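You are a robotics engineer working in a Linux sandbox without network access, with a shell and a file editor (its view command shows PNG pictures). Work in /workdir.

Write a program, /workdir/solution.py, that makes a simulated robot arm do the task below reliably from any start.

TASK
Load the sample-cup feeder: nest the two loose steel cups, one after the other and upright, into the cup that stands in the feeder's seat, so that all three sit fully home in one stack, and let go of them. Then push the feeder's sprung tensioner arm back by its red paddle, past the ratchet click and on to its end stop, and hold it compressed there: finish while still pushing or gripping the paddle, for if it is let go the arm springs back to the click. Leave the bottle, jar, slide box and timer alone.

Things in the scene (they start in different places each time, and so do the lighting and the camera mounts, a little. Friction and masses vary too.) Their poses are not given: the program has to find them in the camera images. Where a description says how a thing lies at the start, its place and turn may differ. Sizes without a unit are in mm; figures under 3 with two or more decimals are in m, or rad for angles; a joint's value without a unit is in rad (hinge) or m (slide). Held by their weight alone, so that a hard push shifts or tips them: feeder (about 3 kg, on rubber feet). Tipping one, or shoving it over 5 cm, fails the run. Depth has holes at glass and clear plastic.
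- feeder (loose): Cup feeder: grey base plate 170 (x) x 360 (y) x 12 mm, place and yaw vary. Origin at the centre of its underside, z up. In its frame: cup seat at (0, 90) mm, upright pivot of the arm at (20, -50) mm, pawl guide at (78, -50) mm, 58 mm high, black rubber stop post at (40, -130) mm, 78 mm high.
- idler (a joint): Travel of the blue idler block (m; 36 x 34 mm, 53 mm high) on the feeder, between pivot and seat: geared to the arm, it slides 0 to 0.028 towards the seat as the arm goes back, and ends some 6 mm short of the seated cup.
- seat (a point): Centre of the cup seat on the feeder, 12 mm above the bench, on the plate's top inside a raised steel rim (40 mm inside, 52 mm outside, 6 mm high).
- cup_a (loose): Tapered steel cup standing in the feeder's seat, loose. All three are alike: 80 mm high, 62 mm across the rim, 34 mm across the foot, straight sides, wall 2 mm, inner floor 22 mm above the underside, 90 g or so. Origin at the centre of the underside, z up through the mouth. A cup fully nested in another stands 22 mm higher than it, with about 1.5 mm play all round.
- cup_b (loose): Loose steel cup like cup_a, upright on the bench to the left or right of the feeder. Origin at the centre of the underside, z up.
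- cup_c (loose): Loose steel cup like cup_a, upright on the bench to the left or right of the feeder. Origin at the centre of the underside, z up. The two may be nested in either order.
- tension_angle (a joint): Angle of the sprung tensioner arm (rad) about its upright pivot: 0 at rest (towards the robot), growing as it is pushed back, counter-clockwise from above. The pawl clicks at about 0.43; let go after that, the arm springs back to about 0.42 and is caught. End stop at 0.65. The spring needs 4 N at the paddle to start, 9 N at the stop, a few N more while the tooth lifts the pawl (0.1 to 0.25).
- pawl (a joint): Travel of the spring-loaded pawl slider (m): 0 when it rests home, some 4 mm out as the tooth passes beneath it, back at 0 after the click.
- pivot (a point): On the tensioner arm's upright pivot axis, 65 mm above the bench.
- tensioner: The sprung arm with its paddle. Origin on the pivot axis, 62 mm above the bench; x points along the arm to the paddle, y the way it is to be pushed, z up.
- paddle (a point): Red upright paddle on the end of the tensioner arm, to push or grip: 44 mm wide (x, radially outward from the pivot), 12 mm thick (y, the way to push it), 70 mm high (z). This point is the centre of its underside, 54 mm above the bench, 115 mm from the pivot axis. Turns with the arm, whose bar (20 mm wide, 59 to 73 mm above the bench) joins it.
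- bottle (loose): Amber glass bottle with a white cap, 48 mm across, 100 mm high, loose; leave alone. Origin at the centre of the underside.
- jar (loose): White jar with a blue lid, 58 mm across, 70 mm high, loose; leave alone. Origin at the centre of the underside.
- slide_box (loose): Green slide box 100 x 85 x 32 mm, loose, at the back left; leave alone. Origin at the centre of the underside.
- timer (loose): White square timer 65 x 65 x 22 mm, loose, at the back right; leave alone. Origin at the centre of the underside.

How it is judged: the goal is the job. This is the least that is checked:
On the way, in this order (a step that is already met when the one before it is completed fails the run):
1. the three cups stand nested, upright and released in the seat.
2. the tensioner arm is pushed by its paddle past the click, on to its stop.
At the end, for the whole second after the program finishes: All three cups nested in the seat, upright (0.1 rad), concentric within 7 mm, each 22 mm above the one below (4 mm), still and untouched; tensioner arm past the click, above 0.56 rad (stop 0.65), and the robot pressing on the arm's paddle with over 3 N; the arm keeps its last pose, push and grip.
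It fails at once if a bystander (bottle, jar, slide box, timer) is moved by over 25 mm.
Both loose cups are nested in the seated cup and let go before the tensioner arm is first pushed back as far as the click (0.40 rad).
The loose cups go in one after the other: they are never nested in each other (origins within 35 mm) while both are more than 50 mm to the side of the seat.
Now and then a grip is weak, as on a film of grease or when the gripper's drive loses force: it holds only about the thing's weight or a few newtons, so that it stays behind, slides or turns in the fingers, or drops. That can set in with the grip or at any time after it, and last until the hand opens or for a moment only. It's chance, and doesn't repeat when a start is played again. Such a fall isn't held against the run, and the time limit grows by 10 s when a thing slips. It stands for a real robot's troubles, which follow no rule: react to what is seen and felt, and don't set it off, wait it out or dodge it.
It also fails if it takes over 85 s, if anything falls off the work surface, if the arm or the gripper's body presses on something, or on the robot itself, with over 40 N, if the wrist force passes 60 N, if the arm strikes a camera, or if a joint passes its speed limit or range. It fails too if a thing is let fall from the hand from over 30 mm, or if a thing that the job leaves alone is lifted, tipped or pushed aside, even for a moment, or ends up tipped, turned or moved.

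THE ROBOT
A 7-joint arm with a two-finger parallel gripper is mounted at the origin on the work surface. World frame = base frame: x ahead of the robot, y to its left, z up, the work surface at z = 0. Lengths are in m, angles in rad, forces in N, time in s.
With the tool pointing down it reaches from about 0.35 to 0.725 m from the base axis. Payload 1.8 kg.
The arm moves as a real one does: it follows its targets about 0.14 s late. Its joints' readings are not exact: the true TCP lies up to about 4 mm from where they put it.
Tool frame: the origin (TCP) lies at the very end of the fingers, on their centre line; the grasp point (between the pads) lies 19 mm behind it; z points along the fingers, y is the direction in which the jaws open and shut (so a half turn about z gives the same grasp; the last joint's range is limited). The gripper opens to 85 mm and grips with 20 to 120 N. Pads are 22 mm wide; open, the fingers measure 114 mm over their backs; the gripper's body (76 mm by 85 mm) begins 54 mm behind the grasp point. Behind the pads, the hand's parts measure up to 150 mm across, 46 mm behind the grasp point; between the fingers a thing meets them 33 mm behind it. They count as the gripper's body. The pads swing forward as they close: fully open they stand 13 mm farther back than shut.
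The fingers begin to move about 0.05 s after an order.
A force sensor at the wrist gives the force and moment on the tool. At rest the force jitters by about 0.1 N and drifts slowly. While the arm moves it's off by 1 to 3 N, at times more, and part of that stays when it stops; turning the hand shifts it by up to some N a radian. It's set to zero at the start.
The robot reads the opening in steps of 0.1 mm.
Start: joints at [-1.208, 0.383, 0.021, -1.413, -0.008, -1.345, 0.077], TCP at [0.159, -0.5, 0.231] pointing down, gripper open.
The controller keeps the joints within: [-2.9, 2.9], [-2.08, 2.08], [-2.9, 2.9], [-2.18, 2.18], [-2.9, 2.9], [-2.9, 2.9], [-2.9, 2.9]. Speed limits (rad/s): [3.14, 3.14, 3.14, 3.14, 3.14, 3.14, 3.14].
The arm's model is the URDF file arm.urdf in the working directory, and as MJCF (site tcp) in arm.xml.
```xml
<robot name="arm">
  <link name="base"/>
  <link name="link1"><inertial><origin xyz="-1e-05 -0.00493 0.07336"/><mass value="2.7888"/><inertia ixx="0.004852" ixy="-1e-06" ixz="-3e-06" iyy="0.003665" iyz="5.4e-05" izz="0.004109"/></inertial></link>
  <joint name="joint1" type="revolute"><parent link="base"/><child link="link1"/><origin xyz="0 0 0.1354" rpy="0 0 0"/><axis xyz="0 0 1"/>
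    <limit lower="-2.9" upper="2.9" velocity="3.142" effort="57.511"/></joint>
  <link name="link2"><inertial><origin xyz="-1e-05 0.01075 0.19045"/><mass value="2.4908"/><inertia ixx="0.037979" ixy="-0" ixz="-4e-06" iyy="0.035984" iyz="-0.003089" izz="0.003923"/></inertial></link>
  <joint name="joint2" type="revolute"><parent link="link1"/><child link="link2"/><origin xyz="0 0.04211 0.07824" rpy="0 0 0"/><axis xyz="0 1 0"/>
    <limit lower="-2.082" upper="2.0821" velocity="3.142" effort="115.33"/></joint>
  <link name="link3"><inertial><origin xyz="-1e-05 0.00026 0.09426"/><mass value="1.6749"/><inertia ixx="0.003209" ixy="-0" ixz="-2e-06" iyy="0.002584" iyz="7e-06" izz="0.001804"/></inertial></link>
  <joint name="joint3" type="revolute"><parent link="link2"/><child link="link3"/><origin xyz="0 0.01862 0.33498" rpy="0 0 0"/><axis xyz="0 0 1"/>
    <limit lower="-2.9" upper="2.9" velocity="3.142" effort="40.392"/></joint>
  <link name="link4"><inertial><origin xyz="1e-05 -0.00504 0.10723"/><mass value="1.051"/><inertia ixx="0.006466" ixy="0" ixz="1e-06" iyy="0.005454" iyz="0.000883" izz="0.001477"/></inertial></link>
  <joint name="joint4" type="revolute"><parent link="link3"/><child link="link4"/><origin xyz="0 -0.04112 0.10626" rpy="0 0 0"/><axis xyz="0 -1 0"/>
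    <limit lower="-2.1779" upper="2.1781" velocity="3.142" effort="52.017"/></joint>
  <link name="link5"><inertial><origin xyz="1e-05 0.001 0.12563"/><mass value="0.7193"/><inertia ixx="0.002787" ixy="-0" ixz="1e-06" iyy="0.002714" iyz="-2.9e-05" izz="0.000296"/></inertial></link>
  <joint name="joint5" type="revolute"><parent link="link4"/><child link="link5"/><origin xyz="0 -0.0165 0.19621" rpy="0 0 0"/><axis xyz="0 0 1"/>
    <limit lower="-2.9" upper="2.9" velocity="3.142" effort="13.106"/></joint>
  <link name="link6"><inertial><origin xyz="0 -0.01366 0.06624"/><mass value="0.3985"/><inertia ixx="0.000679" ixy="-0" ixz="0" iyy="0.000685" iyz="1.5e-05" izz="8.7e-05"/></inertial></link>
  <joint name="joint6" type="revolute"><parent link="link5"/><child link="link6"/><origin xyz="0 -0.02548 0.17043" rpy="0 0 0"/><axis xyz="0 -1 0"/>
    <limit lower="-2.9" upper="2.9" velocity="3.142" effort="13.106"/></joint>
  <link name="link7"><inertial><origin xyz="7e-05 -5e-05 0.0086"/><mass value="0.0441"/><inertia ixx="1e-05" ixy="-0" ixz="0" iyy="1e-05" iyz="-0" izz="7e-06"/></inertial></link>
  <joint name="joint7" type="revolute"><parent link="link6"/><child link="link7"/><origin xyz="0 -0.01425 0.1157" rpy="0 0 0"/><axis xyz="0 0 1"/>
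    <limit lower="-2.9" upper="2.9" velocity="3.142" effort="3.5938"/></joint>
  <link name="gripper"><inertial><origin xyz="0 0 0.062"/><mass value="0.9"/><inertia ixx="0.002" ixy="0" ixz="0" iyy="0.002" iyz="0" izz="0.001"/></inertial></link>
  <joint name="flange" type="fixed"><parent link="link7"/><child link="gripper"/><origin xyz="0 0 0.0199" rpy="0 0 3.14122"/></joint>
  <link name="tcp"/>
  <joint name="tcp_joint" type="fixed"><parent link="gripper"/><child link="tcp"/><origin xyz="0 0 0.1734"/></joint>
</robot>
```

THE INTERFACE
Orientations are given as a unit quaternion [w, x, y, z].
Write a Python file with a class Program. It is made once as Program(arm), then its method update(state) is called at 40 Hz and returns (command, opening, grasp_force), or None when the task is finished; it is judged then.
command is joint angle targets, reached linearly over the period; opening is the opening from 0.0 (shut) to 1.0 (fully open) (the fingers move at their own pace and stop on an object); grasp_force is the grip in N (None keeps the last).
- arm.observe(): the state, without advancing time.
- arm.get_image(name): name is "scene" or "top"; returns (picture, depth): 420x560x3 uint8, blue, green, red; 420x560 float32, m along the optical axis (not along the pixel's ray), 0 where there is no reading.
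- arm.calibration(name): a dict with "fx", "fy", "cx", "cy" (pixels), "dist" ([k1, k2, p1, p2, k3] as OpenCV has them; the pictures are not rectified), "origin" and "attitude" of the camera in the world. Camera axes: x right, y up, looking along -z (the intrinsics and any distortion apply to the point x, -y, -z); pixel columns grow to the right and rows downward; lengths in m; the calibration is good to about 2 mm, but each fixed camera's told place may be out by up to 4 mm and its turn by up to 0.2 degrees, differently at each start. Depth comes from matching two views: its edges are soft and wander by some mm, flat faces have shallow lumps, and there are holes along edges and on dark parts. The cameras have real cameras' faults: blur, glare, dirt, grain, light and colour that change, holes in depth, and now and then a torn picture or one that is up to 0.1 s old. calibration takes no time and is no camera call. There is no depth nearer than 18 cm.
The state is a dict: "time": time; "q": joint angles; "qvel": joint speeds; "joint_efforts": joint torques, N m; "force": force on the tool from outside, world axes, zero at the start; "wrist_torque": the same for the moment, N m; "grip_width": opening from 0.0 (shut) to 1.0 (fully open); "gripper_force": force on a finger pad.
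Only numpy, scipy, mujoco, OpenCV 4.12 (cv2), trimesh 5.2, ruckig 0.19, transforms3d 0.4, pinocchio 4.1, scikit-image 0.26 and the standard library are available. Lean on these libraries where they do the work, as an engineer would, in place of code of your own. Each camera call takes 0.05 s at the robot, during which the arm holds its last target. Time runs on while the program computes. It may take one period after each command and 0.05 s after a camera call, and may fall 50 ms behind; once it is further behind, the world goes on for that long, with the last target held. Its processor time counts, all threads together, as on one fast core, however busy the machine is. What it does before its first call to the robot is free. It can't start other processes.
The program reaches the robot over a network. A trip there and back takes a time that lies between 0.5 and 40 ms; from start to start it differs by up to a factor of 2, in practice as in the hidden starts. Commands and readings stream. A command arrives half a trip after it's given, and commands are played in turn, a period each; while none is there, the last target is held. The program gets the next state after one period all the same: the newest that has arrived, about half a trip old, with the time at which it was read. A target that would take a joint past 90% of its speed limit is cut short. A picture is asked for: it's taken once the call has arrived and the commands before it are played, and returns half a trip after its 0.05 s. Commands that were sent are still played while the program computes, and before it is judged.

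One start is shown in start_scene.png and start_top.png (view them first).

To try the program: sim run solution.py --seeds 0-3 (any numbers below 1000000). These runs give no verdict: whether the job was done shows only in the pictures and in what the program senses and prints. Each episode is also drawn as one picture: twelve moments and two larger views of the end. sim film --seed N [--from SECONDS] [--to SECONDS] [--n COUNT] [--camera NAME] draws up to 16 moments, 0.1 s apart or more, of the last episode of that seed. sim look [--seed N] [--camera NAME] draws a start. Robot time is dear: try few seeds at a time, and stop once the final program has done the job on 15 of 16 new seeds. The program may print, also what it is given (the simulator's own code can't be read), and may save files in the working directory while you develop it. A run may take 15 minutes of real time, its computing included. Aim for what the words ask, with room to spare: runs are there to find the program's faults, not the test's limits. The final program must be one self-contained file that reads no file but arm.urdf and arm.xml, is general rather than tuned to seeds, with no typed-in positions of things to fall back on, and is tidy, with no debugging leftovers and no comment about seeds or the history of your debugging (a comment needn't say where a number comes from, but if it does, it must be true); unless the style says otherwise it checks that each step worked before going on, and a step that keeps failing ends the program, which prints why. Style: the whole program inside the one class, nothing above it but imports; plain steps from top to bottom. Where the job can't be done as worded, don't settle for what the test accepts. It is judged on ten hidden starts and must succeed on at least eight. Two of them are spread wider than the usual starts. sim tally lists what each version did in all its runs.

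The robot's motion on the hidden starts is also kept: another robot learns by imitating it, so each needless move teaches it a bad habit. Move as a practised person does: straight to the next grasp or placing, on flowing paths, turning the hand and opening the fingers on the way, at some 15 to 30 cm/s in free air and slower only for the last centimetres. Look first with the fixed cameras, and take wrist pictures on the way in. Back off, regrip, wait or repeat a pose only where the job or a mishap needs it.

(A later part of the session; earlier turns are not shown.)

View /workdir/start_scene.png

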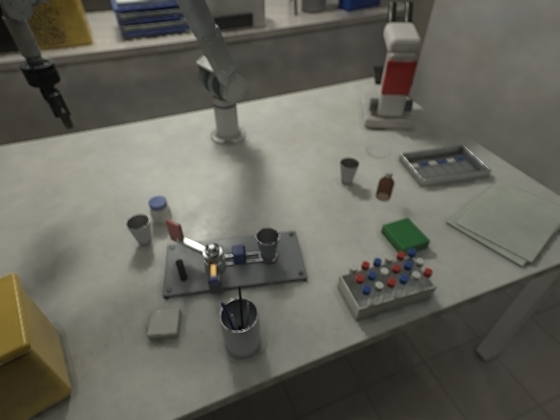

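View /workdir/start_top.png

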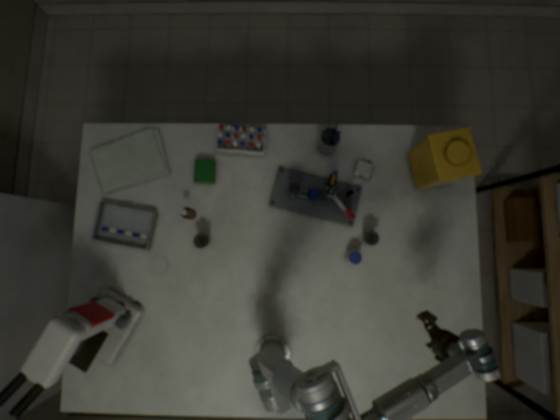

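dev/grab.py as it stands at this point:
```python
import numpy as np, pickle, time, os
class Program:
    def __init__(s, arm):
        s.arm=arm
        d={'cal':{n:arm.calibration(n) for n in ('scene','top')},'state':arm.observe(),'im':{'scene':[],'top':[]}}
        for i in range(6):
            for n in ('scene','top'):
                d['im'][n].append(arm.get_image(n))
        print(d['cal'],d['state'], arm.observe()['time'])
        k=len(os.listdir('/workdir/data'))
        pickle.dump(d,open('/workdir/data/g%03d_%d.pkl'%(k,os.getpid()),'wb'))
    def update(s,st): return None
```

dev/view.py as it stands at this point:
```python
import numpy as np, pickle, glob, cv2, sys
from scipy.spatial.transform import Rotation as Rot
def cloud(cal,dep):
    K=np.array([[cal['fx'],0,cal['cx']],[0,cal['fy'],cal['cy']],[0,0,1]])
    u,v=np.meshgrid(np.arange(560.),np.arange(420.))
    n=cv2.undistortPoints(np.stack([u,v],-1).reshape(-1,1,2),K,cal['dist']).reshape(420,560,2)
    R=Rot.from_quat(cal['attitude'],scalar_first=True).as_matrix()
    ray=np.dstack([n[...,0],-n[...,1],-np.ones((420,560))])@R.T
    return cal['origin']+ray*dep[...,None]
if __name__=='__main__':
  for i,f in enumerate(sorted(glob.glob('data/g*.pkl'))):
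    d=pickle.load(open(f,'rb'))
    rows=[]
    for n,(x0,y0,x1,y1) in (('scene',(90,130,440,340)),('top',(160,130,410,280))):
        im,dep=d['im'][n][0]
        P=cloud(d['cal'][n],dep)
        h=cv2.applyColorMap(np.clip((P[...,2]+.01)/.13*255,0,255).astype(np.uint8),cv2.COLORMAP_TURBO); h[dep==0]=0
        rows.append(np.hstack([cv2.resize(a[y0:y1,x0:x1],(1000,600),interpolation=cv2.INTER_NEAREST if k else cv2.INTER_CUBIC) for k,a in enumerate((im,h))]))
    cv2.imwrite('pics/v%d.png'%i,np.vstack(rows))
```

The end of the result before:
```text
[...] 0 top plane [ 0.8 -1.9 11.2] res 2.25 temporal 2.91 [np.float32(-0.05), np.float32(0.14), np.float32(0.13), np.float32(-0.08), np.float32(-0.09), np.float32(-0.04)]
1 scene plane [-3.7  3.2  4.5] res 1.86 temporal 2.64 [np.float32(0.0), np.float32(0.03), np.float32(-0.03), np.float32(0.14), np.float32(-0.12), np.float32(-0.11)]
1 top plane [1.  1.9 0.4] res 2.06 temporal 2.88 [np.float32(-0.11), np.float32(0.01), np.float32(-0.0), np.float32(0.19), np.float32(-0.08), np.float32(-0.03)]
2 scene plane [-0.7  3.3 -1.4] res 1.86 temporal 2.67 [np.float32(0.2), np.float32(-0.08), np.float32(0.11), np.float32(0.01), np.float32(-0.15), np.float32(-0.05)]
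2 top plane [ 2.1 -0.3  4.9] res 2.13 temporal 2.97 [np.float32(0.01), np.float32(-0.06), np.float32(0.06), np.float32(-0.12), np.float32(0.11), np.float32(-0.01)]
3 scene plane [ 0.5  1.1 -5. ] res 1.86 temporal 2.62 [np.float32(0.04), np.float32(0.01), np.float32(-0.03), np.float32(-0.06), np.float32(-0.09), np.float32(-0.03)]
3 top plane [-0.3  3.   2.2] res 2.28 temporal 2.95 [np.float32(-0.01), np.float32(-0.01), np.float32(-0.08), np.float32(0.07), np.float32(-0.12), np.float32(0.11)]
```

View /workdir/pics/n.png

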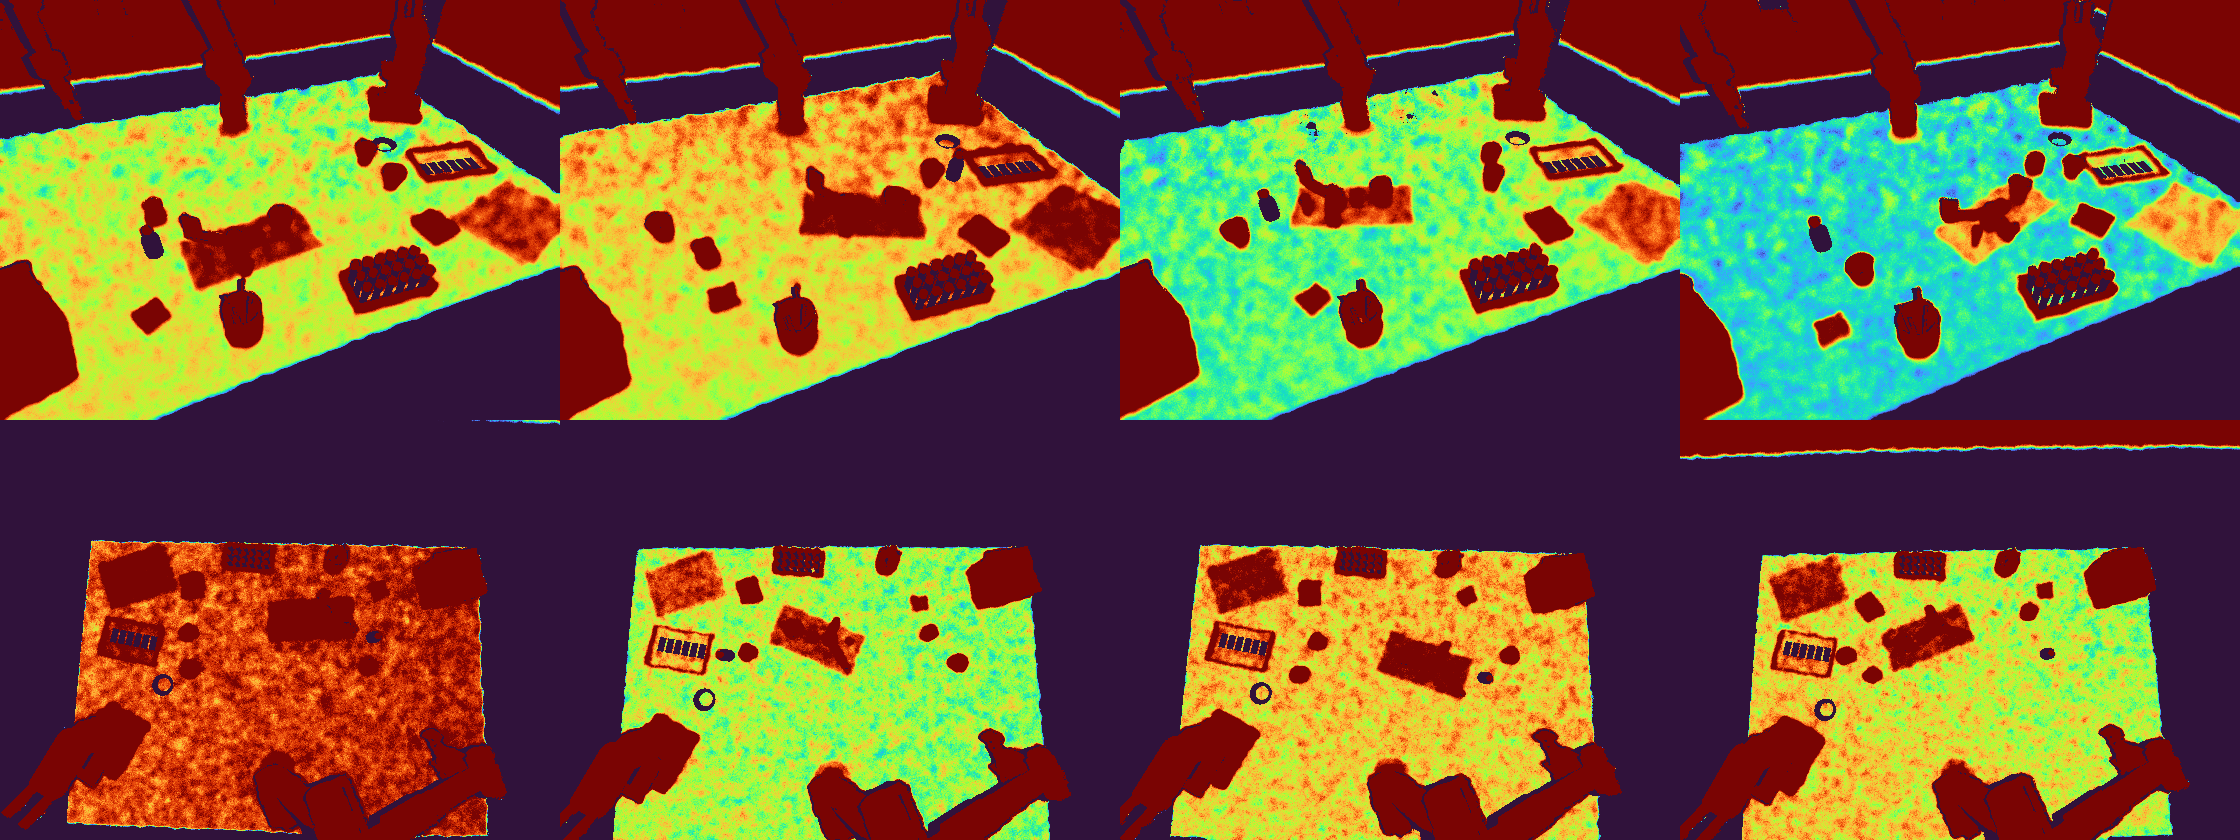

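```bash
cd /workdir; sed -i '/print(d/d' dev/grab.py; sim run dev/grab.py --seeds 4-7 | grep seed;  sim run dev/grab.py --seeds 8-11 | grep seed; ls data; cat > dev/ortho.py <<'E'
import sys; sys.path.insert(0,'dev')
from view import *
import warnings; warnings.simplefilter('ignore')
out=[]
for i,f in enumerate(sorted(glob.glob('data/g*.pkl'))):
    d=pickle.load(open(f,'rb'))
    im=np.median([x[0] for x in d['im']['top']],0).astype(np.uint8)
    out.append(cv2.resize(im[110:310,110:440],None,fx=2,fy=2,interpolation=cv2.INTER_CUBIC))
cv2.imwrite('pics/o.png',np.vstack([np.hstack(out[i:i+3]) for i in range(0,12,3)]))
d=pickle.load(open(sorted(glob.glob('data/g*.pkl'))[0],'rb'))
rows=[]
for n,(x0,y0,x1,y1) in (('scene',(255,190,305,250)),('scene',(365,150,415,210)),('top',(265,170,315,230))):
    D=np.array([x[1] for x in d['im'][n]]); D[D==0]=np.nan
    r=[]
    for dep in list(D[:5])+[np.nanmedian(D,0)]:
        P=cloud(d['cal'][n],dep)
        h=cv2.applyColorMap(np.clip(np.nan_to_num(P[...,2]+.01)/.13*255,0,255).astype(np.uint8),cv2.COLORMAP_TURBO); h[np.isnan(dep)]=0
        r.append(cv2.resize(h[y0:y1,x0:x1],None,fx=6,fy=6,interpolation=0))
    r.append(cv2.resize(d['im'][n][0][0][y0:y1,x0:x1],None,fx=6,fy=6,interpolation=0))
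    rows.append(np.hstack(r))
cv2.imwrite('pics/w.png',np.vstack(rows))
E
python dev/ortho.py
```

View /workdir/pics/o.png

View /workdir/pics/w.png

```text
seed 4: ran (2.03 s)
seed 5: ran (2.02 s)
seed 6: ran (2.02 s)
seed 7: ran (1.97 s)
seed 8: ran (1.98 s)
seed 9: ran (2.02 s)
seed 10: ran (2.0 s)
seed 11: ran (1.97 s)
g000_952.pkl
g001_950.pkl
g002_948.pkl
g003_949.pkl
g004_3359.pkl
g005_3358.pkl
g006_3357.pkl
g007_3353.pkl
g008_5680.pkl
g009_5676.pkl
g010_5675.pkl
g011_5678.pkl
```

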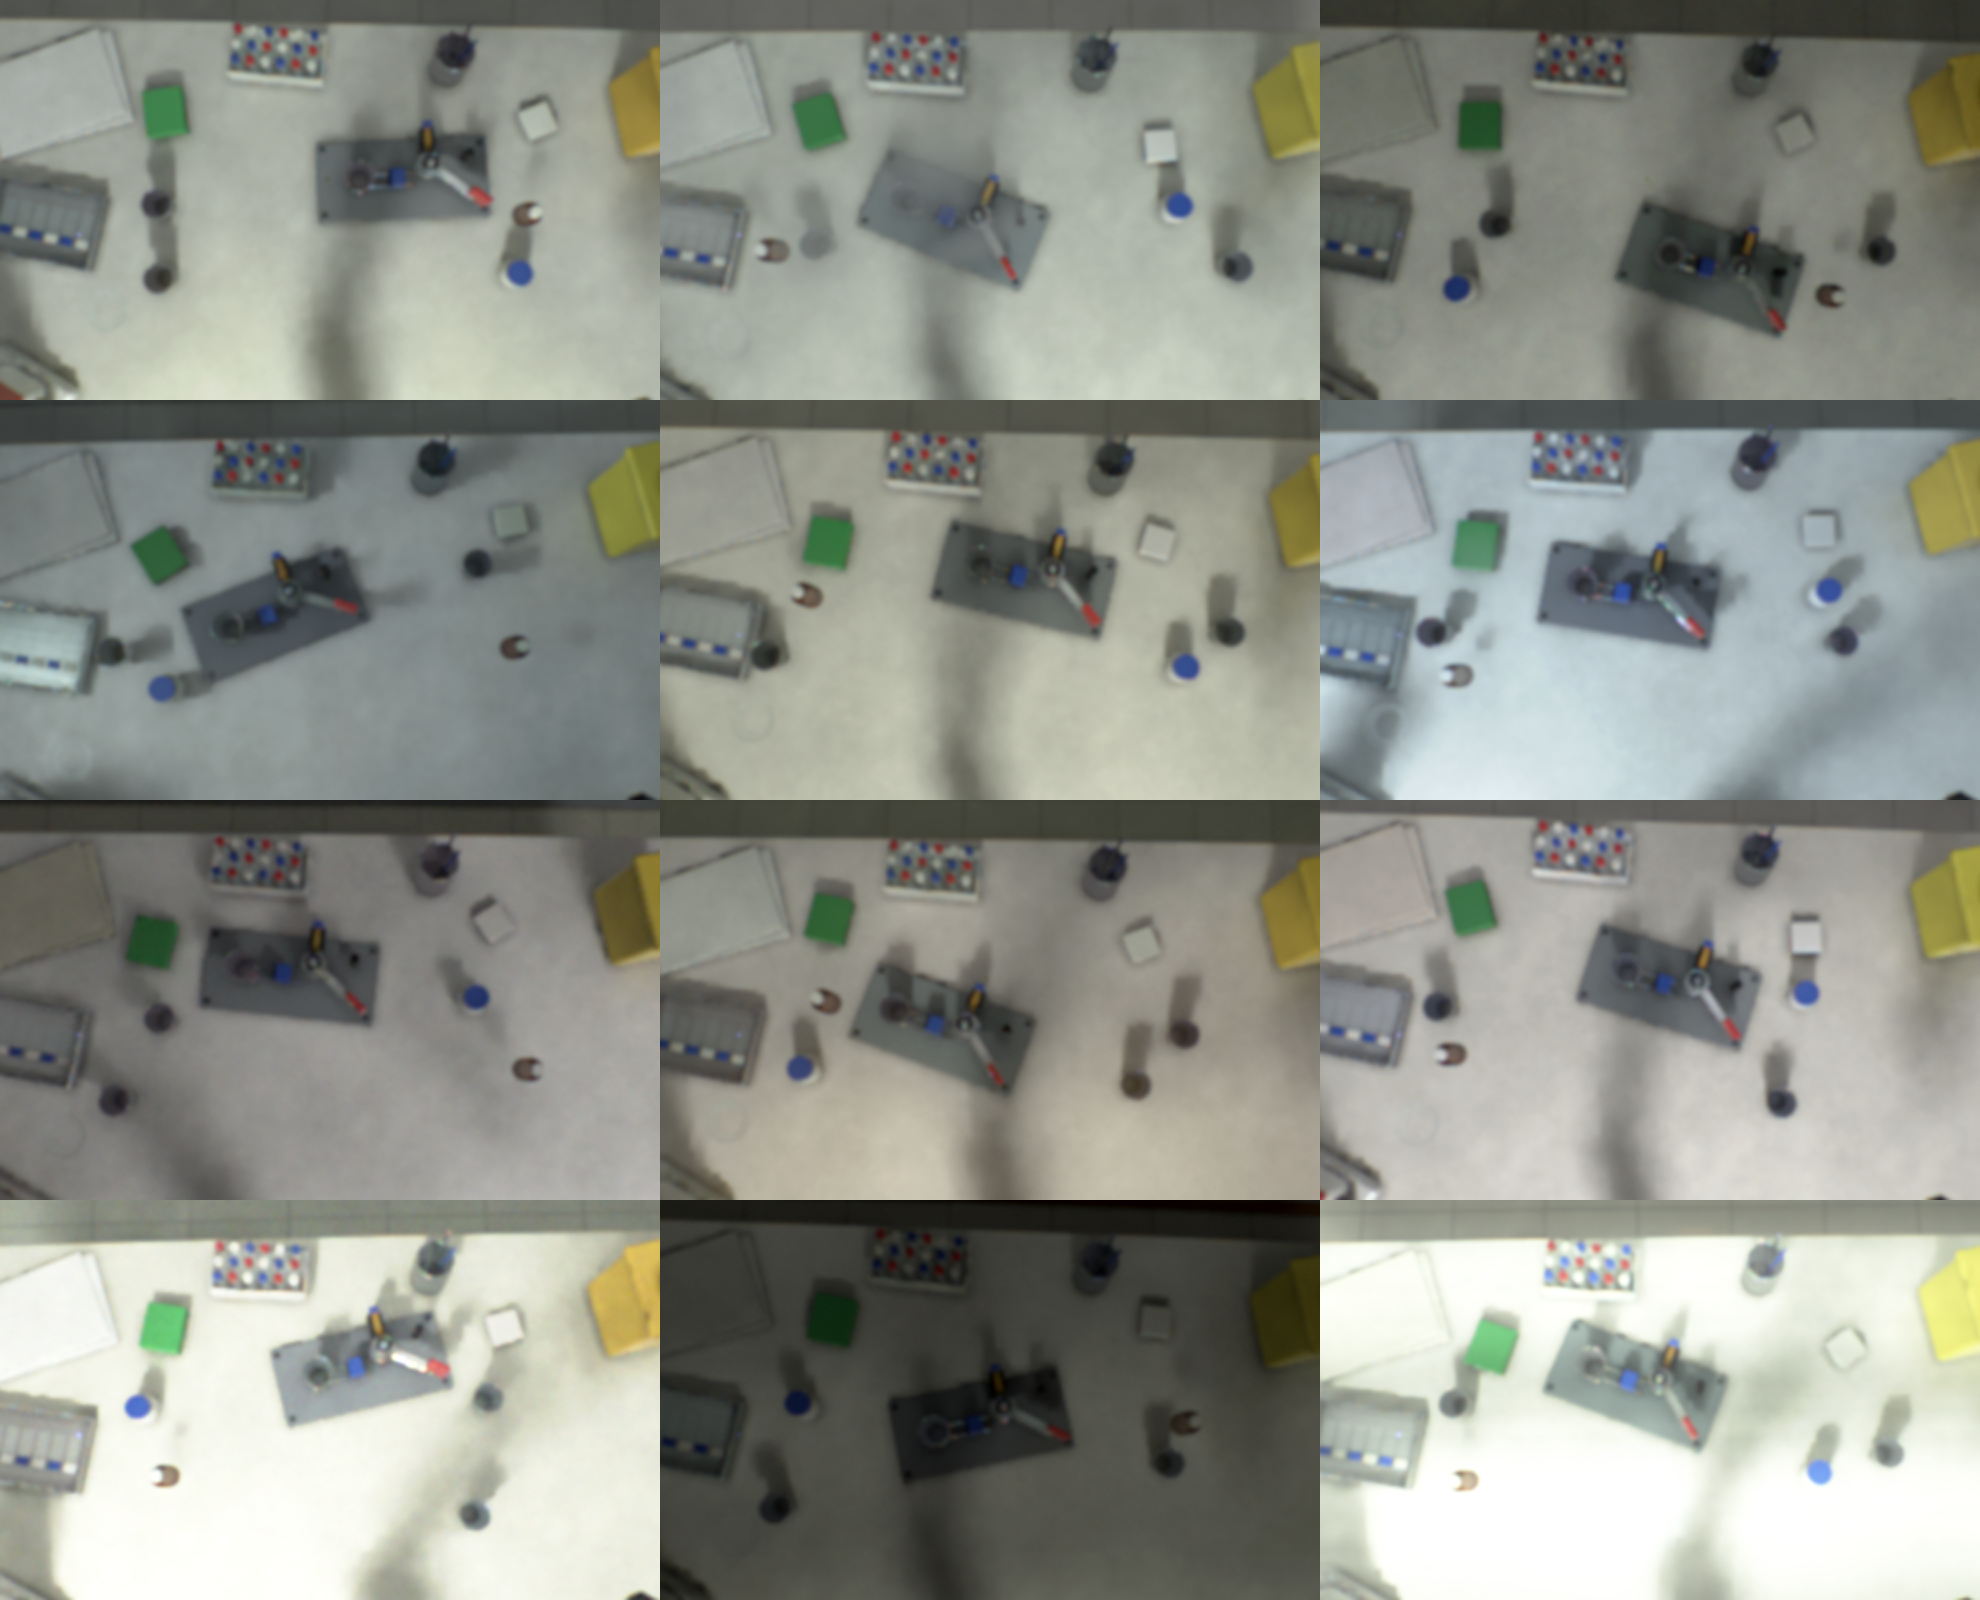

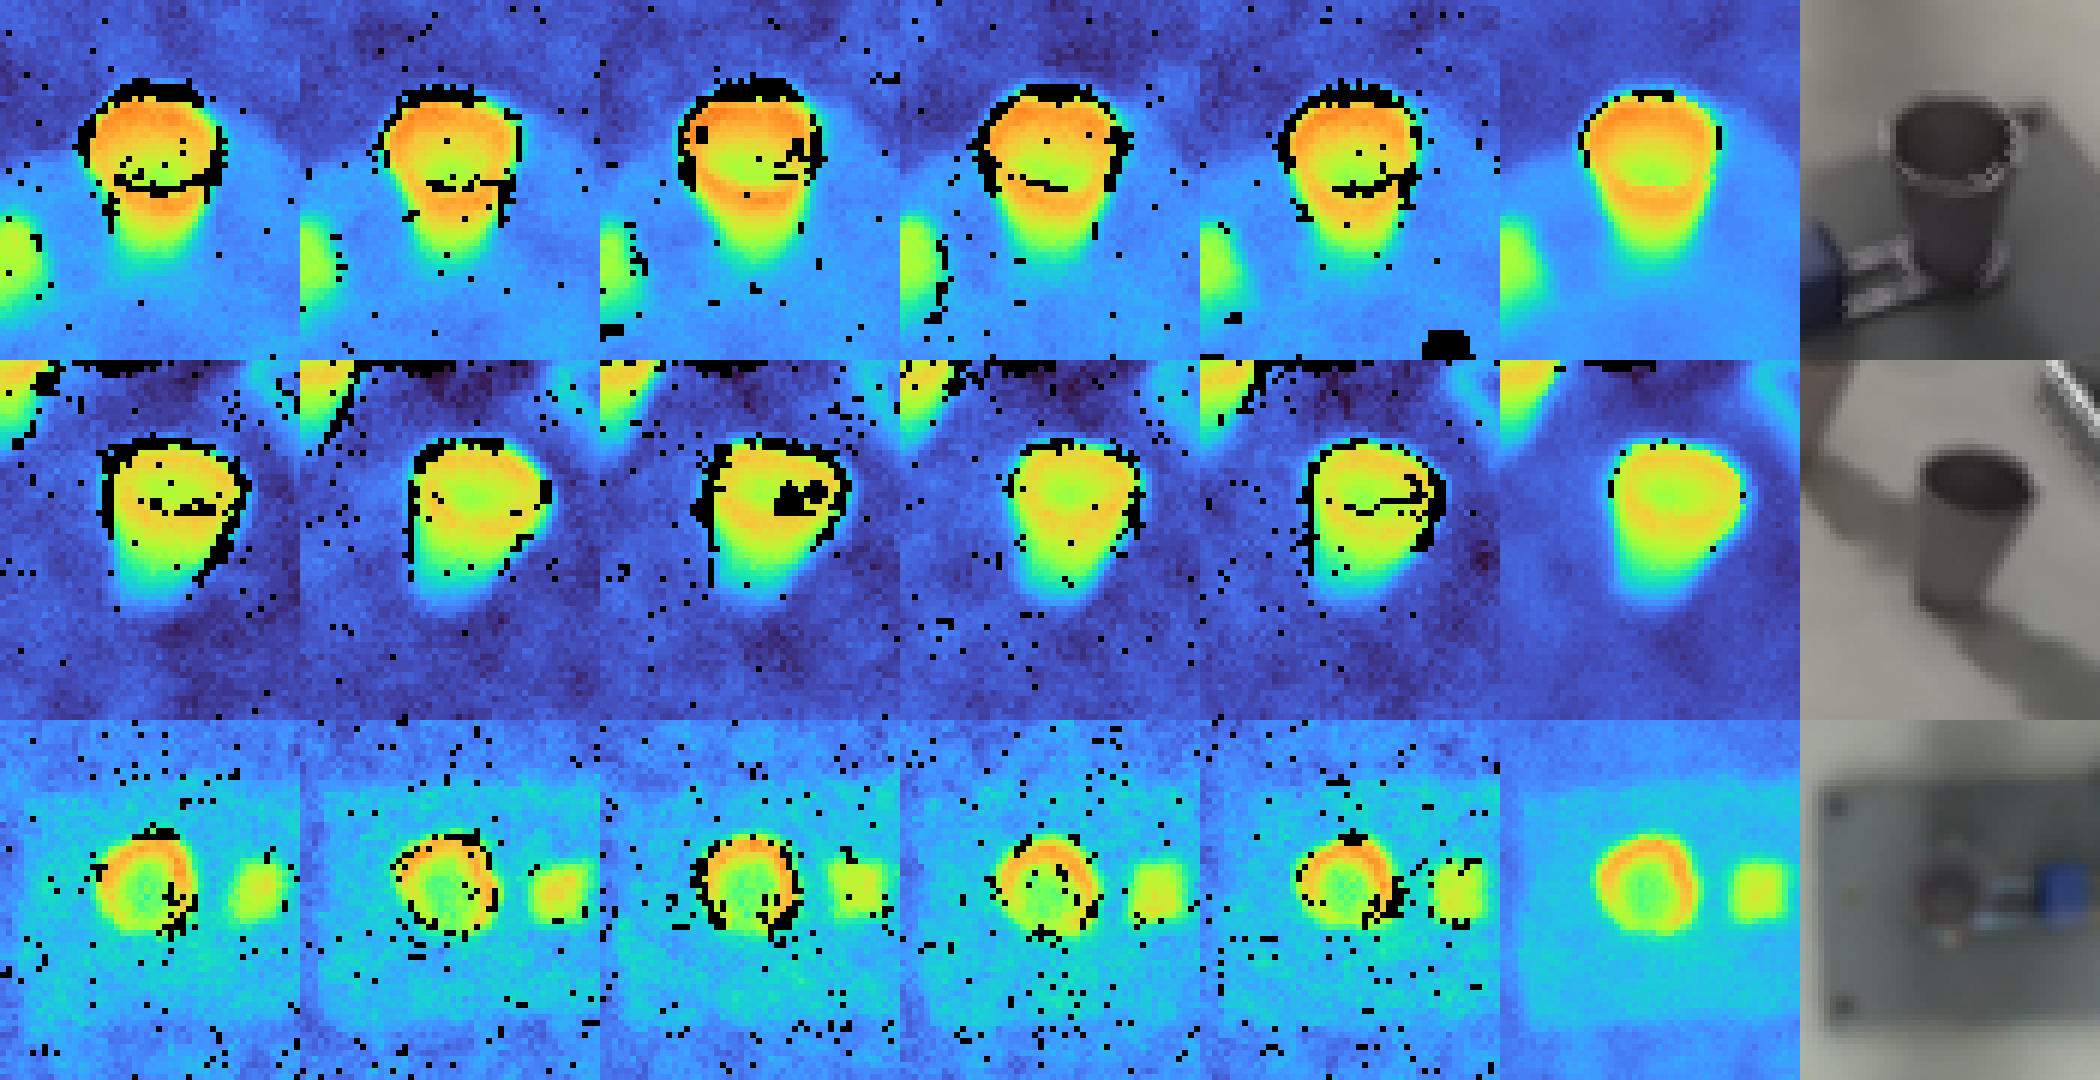

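```bash
cd /workdir; cat > dev/p1.py <<'E'
import sys; sys.path.insert(0,'dev')
from view import *
import warnings,time; warnings.simplefilter('ignore')
from scipy.optimize import least_squares
from scipy import ndimage as ndi
def cam(cal,deps):
    D=np.array(deps); D[D==0]=np.nan; dep=np.nanmean(D,0)
    rays=cloud(cal,np.ones((420,560)))-cal['origin']; o=cal['origin']
    P=o+rays*dep[...,None]
    m=(abs(P[...,2])<.025)&(P[...,0]>.15)&(P[...,0]<.85)&(abs(P[...,1])<.5)
    A=np.c_[P[m][:,:2]-o[:2],np.ones(m.sum())]; z=P[m][:,2]; k=np.ones(len(z),bool)
    for _ in range(6):
        c=np.linalg.lstsq(A[k],z[k],rcond=None)[0]; e=z-A@c; k=abs(e)<2.2*e[k].std()
    R=Rot.from_rotvec([-c[1],c[0],0]).as_matrix()
    return dict(o=o,rays=rays@R.T,dep=dep*o[2]/(o[2]-c[2]))
def pts(c): return c['o']+c['rays']*c['dep'][...,None]
def hmap(P,res=.004):
    P=P.reshape(-1,3); P=P[np.isfinite(P[:,2])]
    ij=np.floor((P[:,:2]-[.1,-.6])/res).astype(int); S=(int(.8/res),int(1.2/res))
    k=(ij>=0).all(1)&(ij<S).all(1)
    H=np.full(S,-1.); np.maximum.at(H,tuple(ij[k].T),P[k,2])
    return H
if __name__=='__main__':
  out=[];al=[];als=[]
  for i,f in enumerate(sorted(glob.glob('data/g*.pkl'))):
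    d=pickle.load(open(f,'rb'))
    C={n:cam(d['cal'][n],[x[1] for x in d['im'][n]]) for n in ('scene','top')}
    P=pts(C['top']); Q=P.reshape(-1,3); Q=Q[np.isfinite(Q[:,2])]
    H=hmap(P); idx=ndi.distance_transform_edt(H<-.5,return_distances=False,return_indices=True); H=H[tuple(idx)]
    out.append(cv2.resize(cv2.applyColorMap(np.clip((H[::-1,::-1]+.01)/.13*255,0,255).astype(np.uint8),cv2.COLORMAP_TURBO),None,fx=2,fy=2,interpolation=0))
    # plate by mask
    lab,n=ndi.label(ndi.binary_opening(H>.007,iterations=2))
    for l in range(1,n+1):
        ij=np.argwhere(lab==l); xy=(ij+.5)*.004+[.1,-.6]
        if .05<len(ij)*16e-6<.09 and abs(xy[:,1].mean())<.25:
            def res(p):
                R=Rot.from_euler('z',p[2]).as_matrix()[:2,:2]; q=(W[:,:2]-p[:2])@R
                sd=np.maximum(abs(q[:,0])-.085,abs(q[:,1])-.18)
                return W[:,2]-.012/(1+np.exp(sd/.003))
            r=cv2.minAreaRect((xy*1000).astype(np.float32)); a=np.radians((r[2]+45)%90-45)
            W=Q[(np.linalg.norm(Q[:,:2]-np.array(r[0])/1000,axis=1)<.22)&(abs(Q[:,2])<.02)]
            p=least_squares(res,[r[0][0]/1000,r[0][1]/1000,a],loss='soft_l1',f_scale=.003).x
            print(i,p.round(3)); R=Rot.from_euler('z',p[2]).as_matrix()
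            al.append((Q-[p[0],p[1],0])@R)
            S=pts(C['scene']).reshape(-1,3); als.append((S-[p[0],p[1],0])@R)
  cv2.imwrite('pics/o.png',np.vstack([np.hstack(out[i:i+3]) for i in range(0,12,3)]))
  A=np.vstack(al); A=A[(abs(A[:,0])<.12)&(abs(A[:,1])<.22)]
  ij=np.floor((A[:,:2]+[.12,.22])/.002).astype(int); s=np.zeros((120,220)); c=s.copy(); np.add.at(s,tuple(ij.T),A[:,2]); np.add.at(c,tuple(ij.T),1)
  M=ndi.gaussian_filter(s,.6)/ndi.gaussian_filter(c,.6)
  im=cv2.resize(cv2.applyColorMap(np.clip(np.nan_to_num(M[::-1,::-1]+.01)/.13*255,0,255).astype(np.uint8),cv2.COLORMAP_TURBO),None,fx=8,fy=8,interpolation=0)
  for x in range(-100,101,20): cv2.line(im,(0,(120-x)*4),(1760,(120-x)*4),(255,255,255),1); cv2.putText(im,str(x),(0,(120-x)*4),0,.5,(255,255,255))
  for y in range(-200,201,20): cv2.line(im,((220-y)*4,0),((220-y)*4,960),(255,255,255),1); cv2.putText(im,str(y),((220-y)*4,15),0,.5,(255,255,255))
  cv2.imwrite('pics/f.png',im)
  for a in al:
    k=(a[:,2]>.085)&(np.hypot(a[:,0]+.045,a[:,1]+.145)<.04); v=a[k,:2].mean(0)-[.02,-.05]; print(np.arctan2(v[1],v[0]).round(3),np.hypot(*v).round(4), end=' | ')
  print('hub',M[70,85],'idler',M[60,120], 'pawl',M[95,85],M[102,85])
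E
python dev/p1.py
```

View /workdir/pics/o.png

View /workdir/pics/f.png

```text
0 [ 0.61  -0.127  0.065]
1 [ 0.546  0.066 -0.401]
2 [ 0.439 -0.135 -0.329]
3 [0.555 0.116 0.354]
4 [ 0.621 -0.054 -0.234]
5 [ 0.583  0.038 -0.179]
6 [ 0.635  0.08  -0.1  ]
7 [ 0.527  0.112 -0.351]
8 [ 0.587 -0.052 -0.266]
9 [ 0.657 -0.065  0.224]
10 [0.528 0.003 0.235]
11 [ 0.617  0.048 -0.379]
-2.227 0.1156 | -2.224 0.1094 | -2.226 0.1157 | -2.229 0.1094 | -2.244 0.1146 | -2.22 0.1097 | -2.236 0.1167 | -2.225 0.1117 | -2.244 0.1113 | -2.255 0.1148 | -2.25 0.1134 | -2.226 0.1107 | hub 0.09532365554172245 idler 0.05209832501982249 pawl 0.06632381336694214 0.06572228534680825
```

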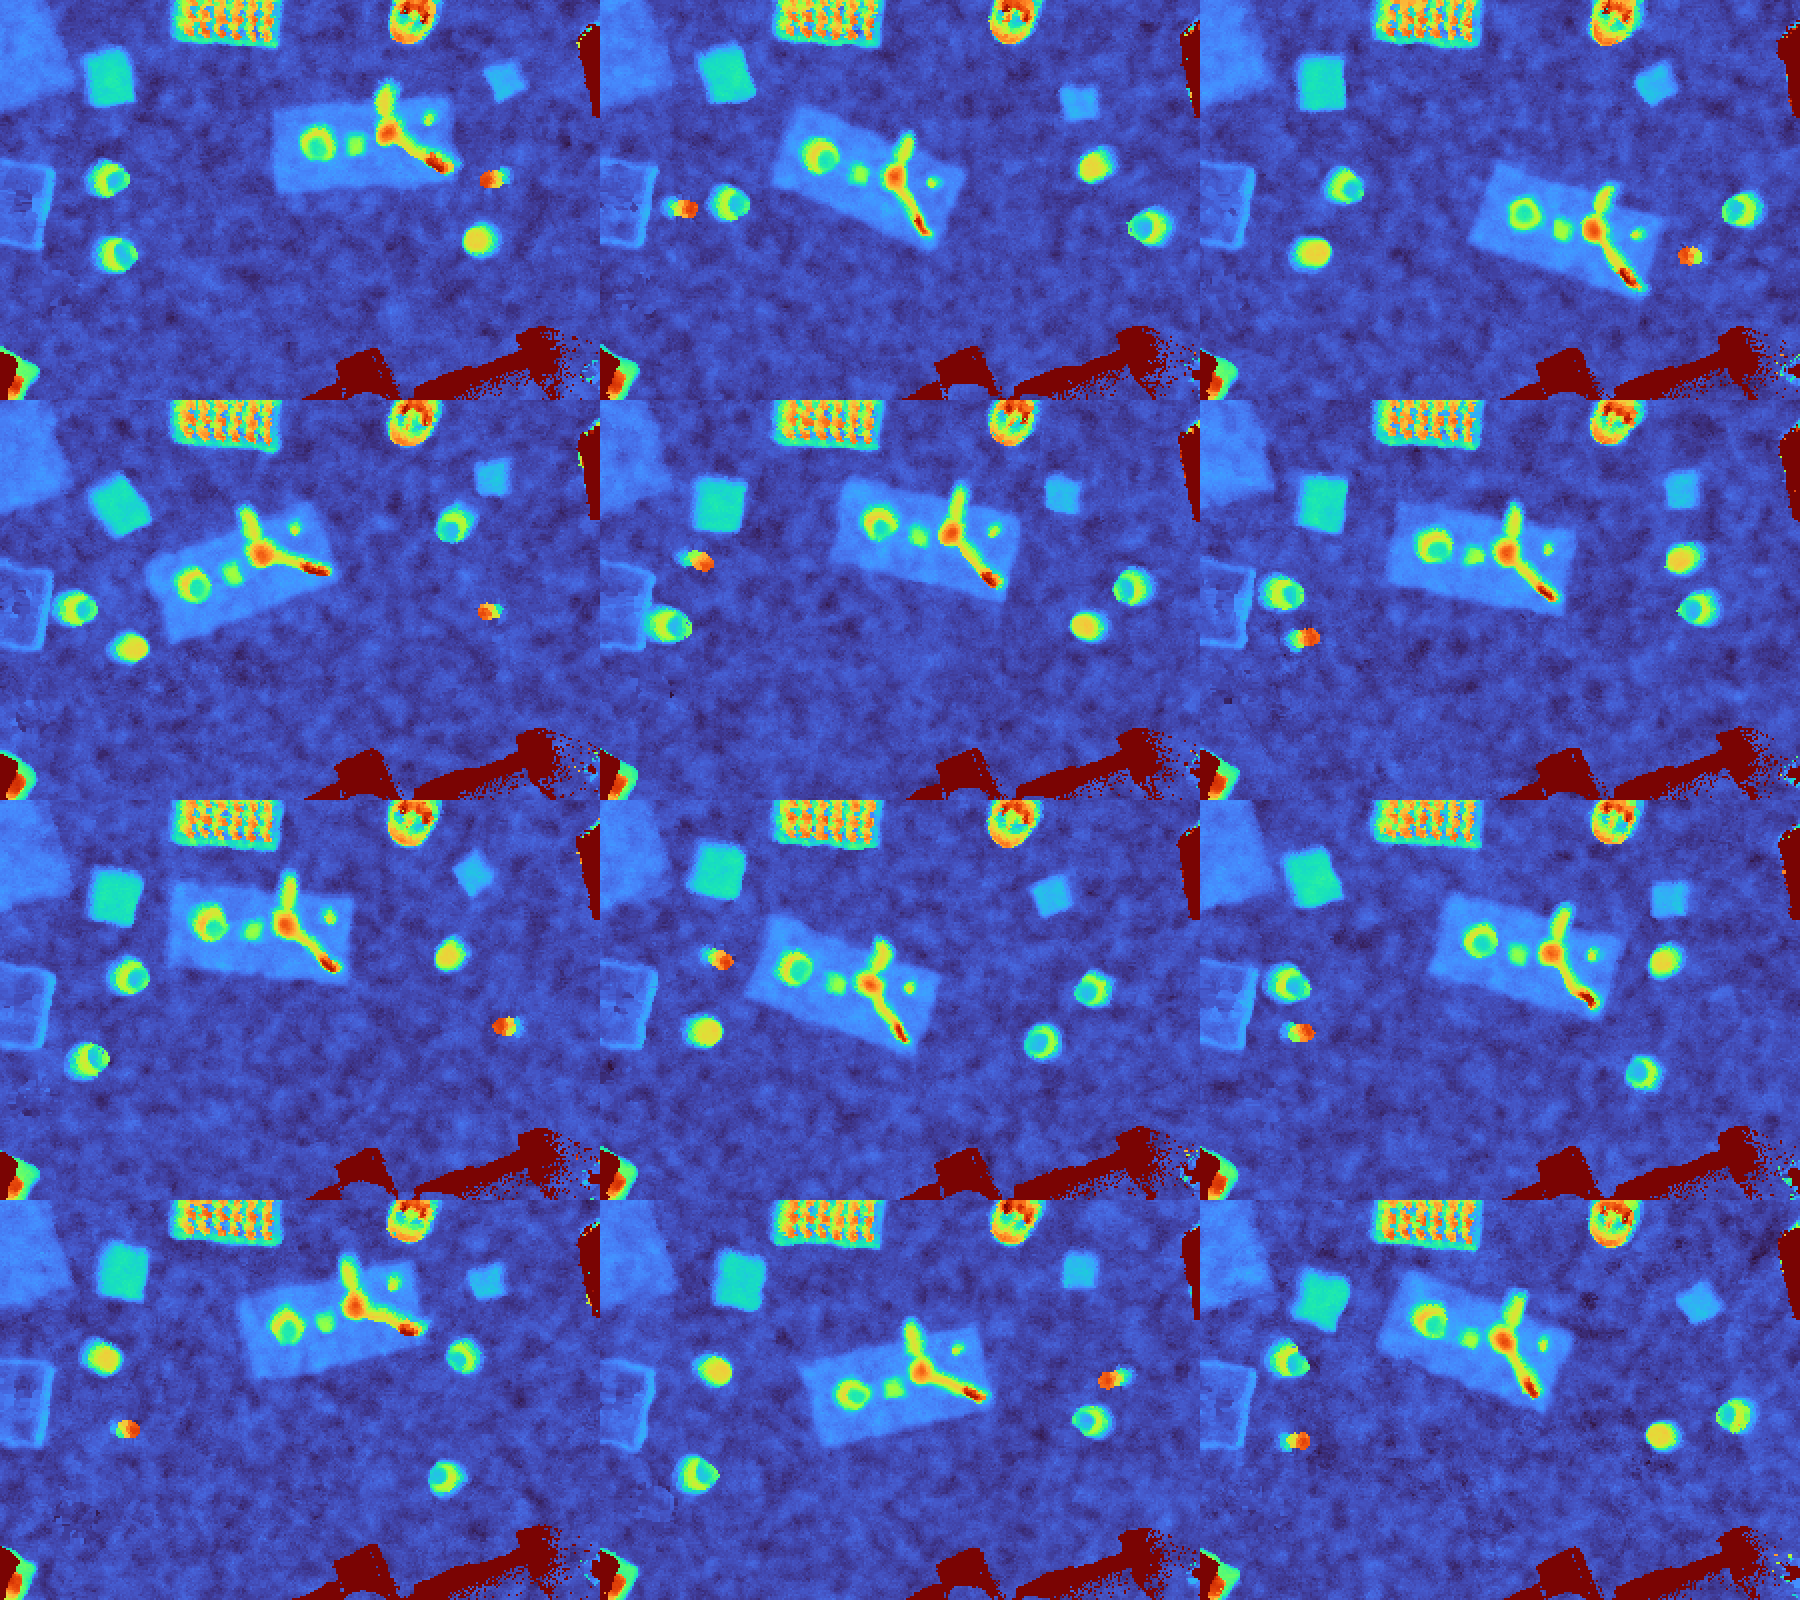

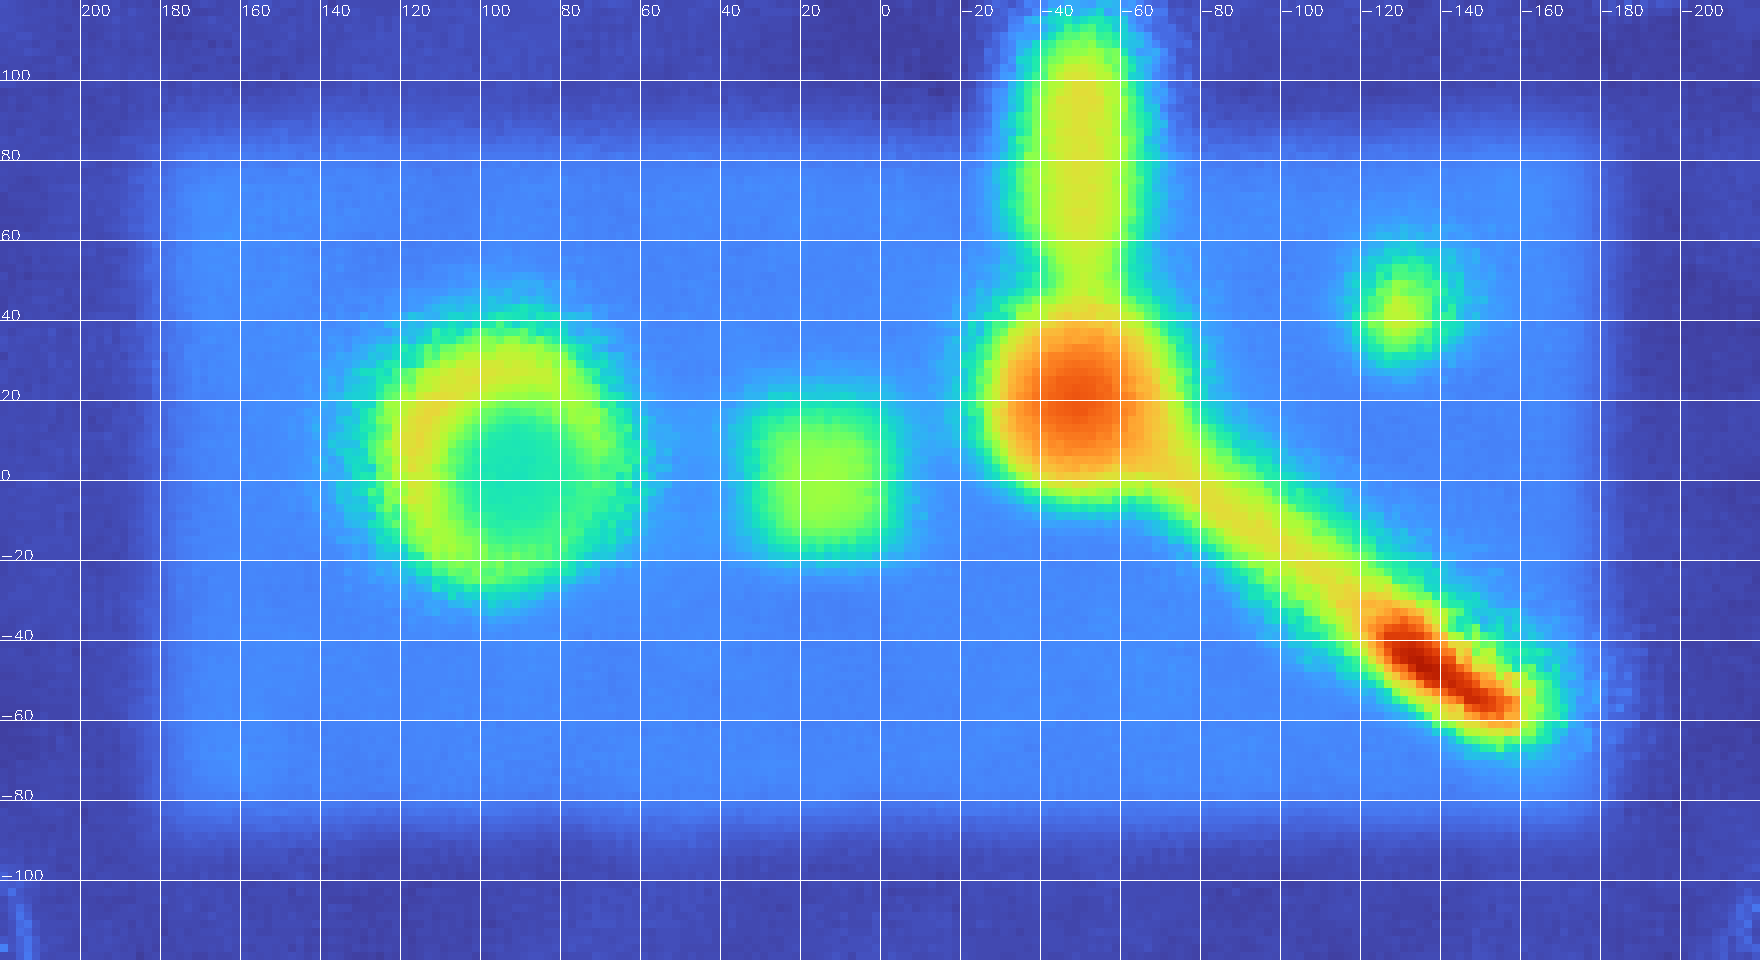

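```bash
cd /workdir; cat > dev/p2.py <<'E'
import sys; sys.path.insert(0,'dev')
from p1 import *
import mujoco, trimesh
prof=np.array([[0,0],[.017,0],[.031,.08],[.029,.08],[.01885,.022],[0,.022]])
m=trimesh.creation.revolve(prof,sections=20)
xml=f'''<mujoco><asset><mesh name="cup" vertex="{' '.join(map(str,m.vertices.ravel()))}" face="{' '.join(map(str,m.faces.ravel()))}"/></asset>
<worldbody><geom type="plane" size="0 0 1"/><body mocap="true"><geom type="mesh" mesh="cup"/></body></worldbody></mujoco>'''
M=mujoco.MjModel.from_xml_string(xml); D=mujoco.MjData(M); D.mocap_pos[0]=[.5,.3,0]; mujoco.mj_kinematics(M,D)
o=np.array([1.2,-.3,.77]); g=np.random.uniform(-.06,.06,(7000,3))+[.5,.3,.04]-o
gid=np.zeros(len(g),np.int32); dist=np.zeros(len(g))
print(mujoco.__version__, mujoco.mj_multiRay.__doc__)
t=time.perf_counter()
for _ in range(10): mujoco.mj_multiRay(M,D,o,g.ravel(),None,1,-1,gid,dist,None,len(g),10.)
print((time.perf_counter()-t)/10, (gid==1).mean(), dist[:5])
E
python dev/p2.py
```

```text
3.10.0 mj_multiRay(m: mujoco._structs.MjModel, d: mujoco._structs.MjData, pnt: typing.Annotated[numpy.typing.NDArray[numpy.float64], "[3, 1]"], vec: typing.Annotated[numpy.typing.NDArray[numpy.float64], "[m, 1]"], geomgroup: typing.Annotated[numpy.typing.NDArray[numpy.uint8], "[6, 1]"] | None, flg_static: bool, bodyexclude: typing.SupportsInt | typing.SupportsIndex, geomid: typing.Annotated[numpy.typing.NDArray[numpy.int32], "[m, 1]", "flags.writeable"], dist: typing.Annotated[numpy.typing.NDArray[numpy.float64], "[m, 1]", "flags.writeable"], normal: typing.Annotated[numpy.typing.NDArray[numpy.float64], "[m, 1]", "flags.writeable"] | None, nray: typing.SupportsInt | typing.SupportsIndex, cutoff: typing.SupportsFloat | typing.SupportsIndex) -> None

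Intersect multiple rays emanating from a single point, compute normals if given. Similar semantics to mj_ray, but vec, normal and dist are arrays. Geoms further than cutoff are ignored.

0.010371900699999515 0.353 [1.03857319 1.05310306 0.980464   0.99120954 0.99108555]
```

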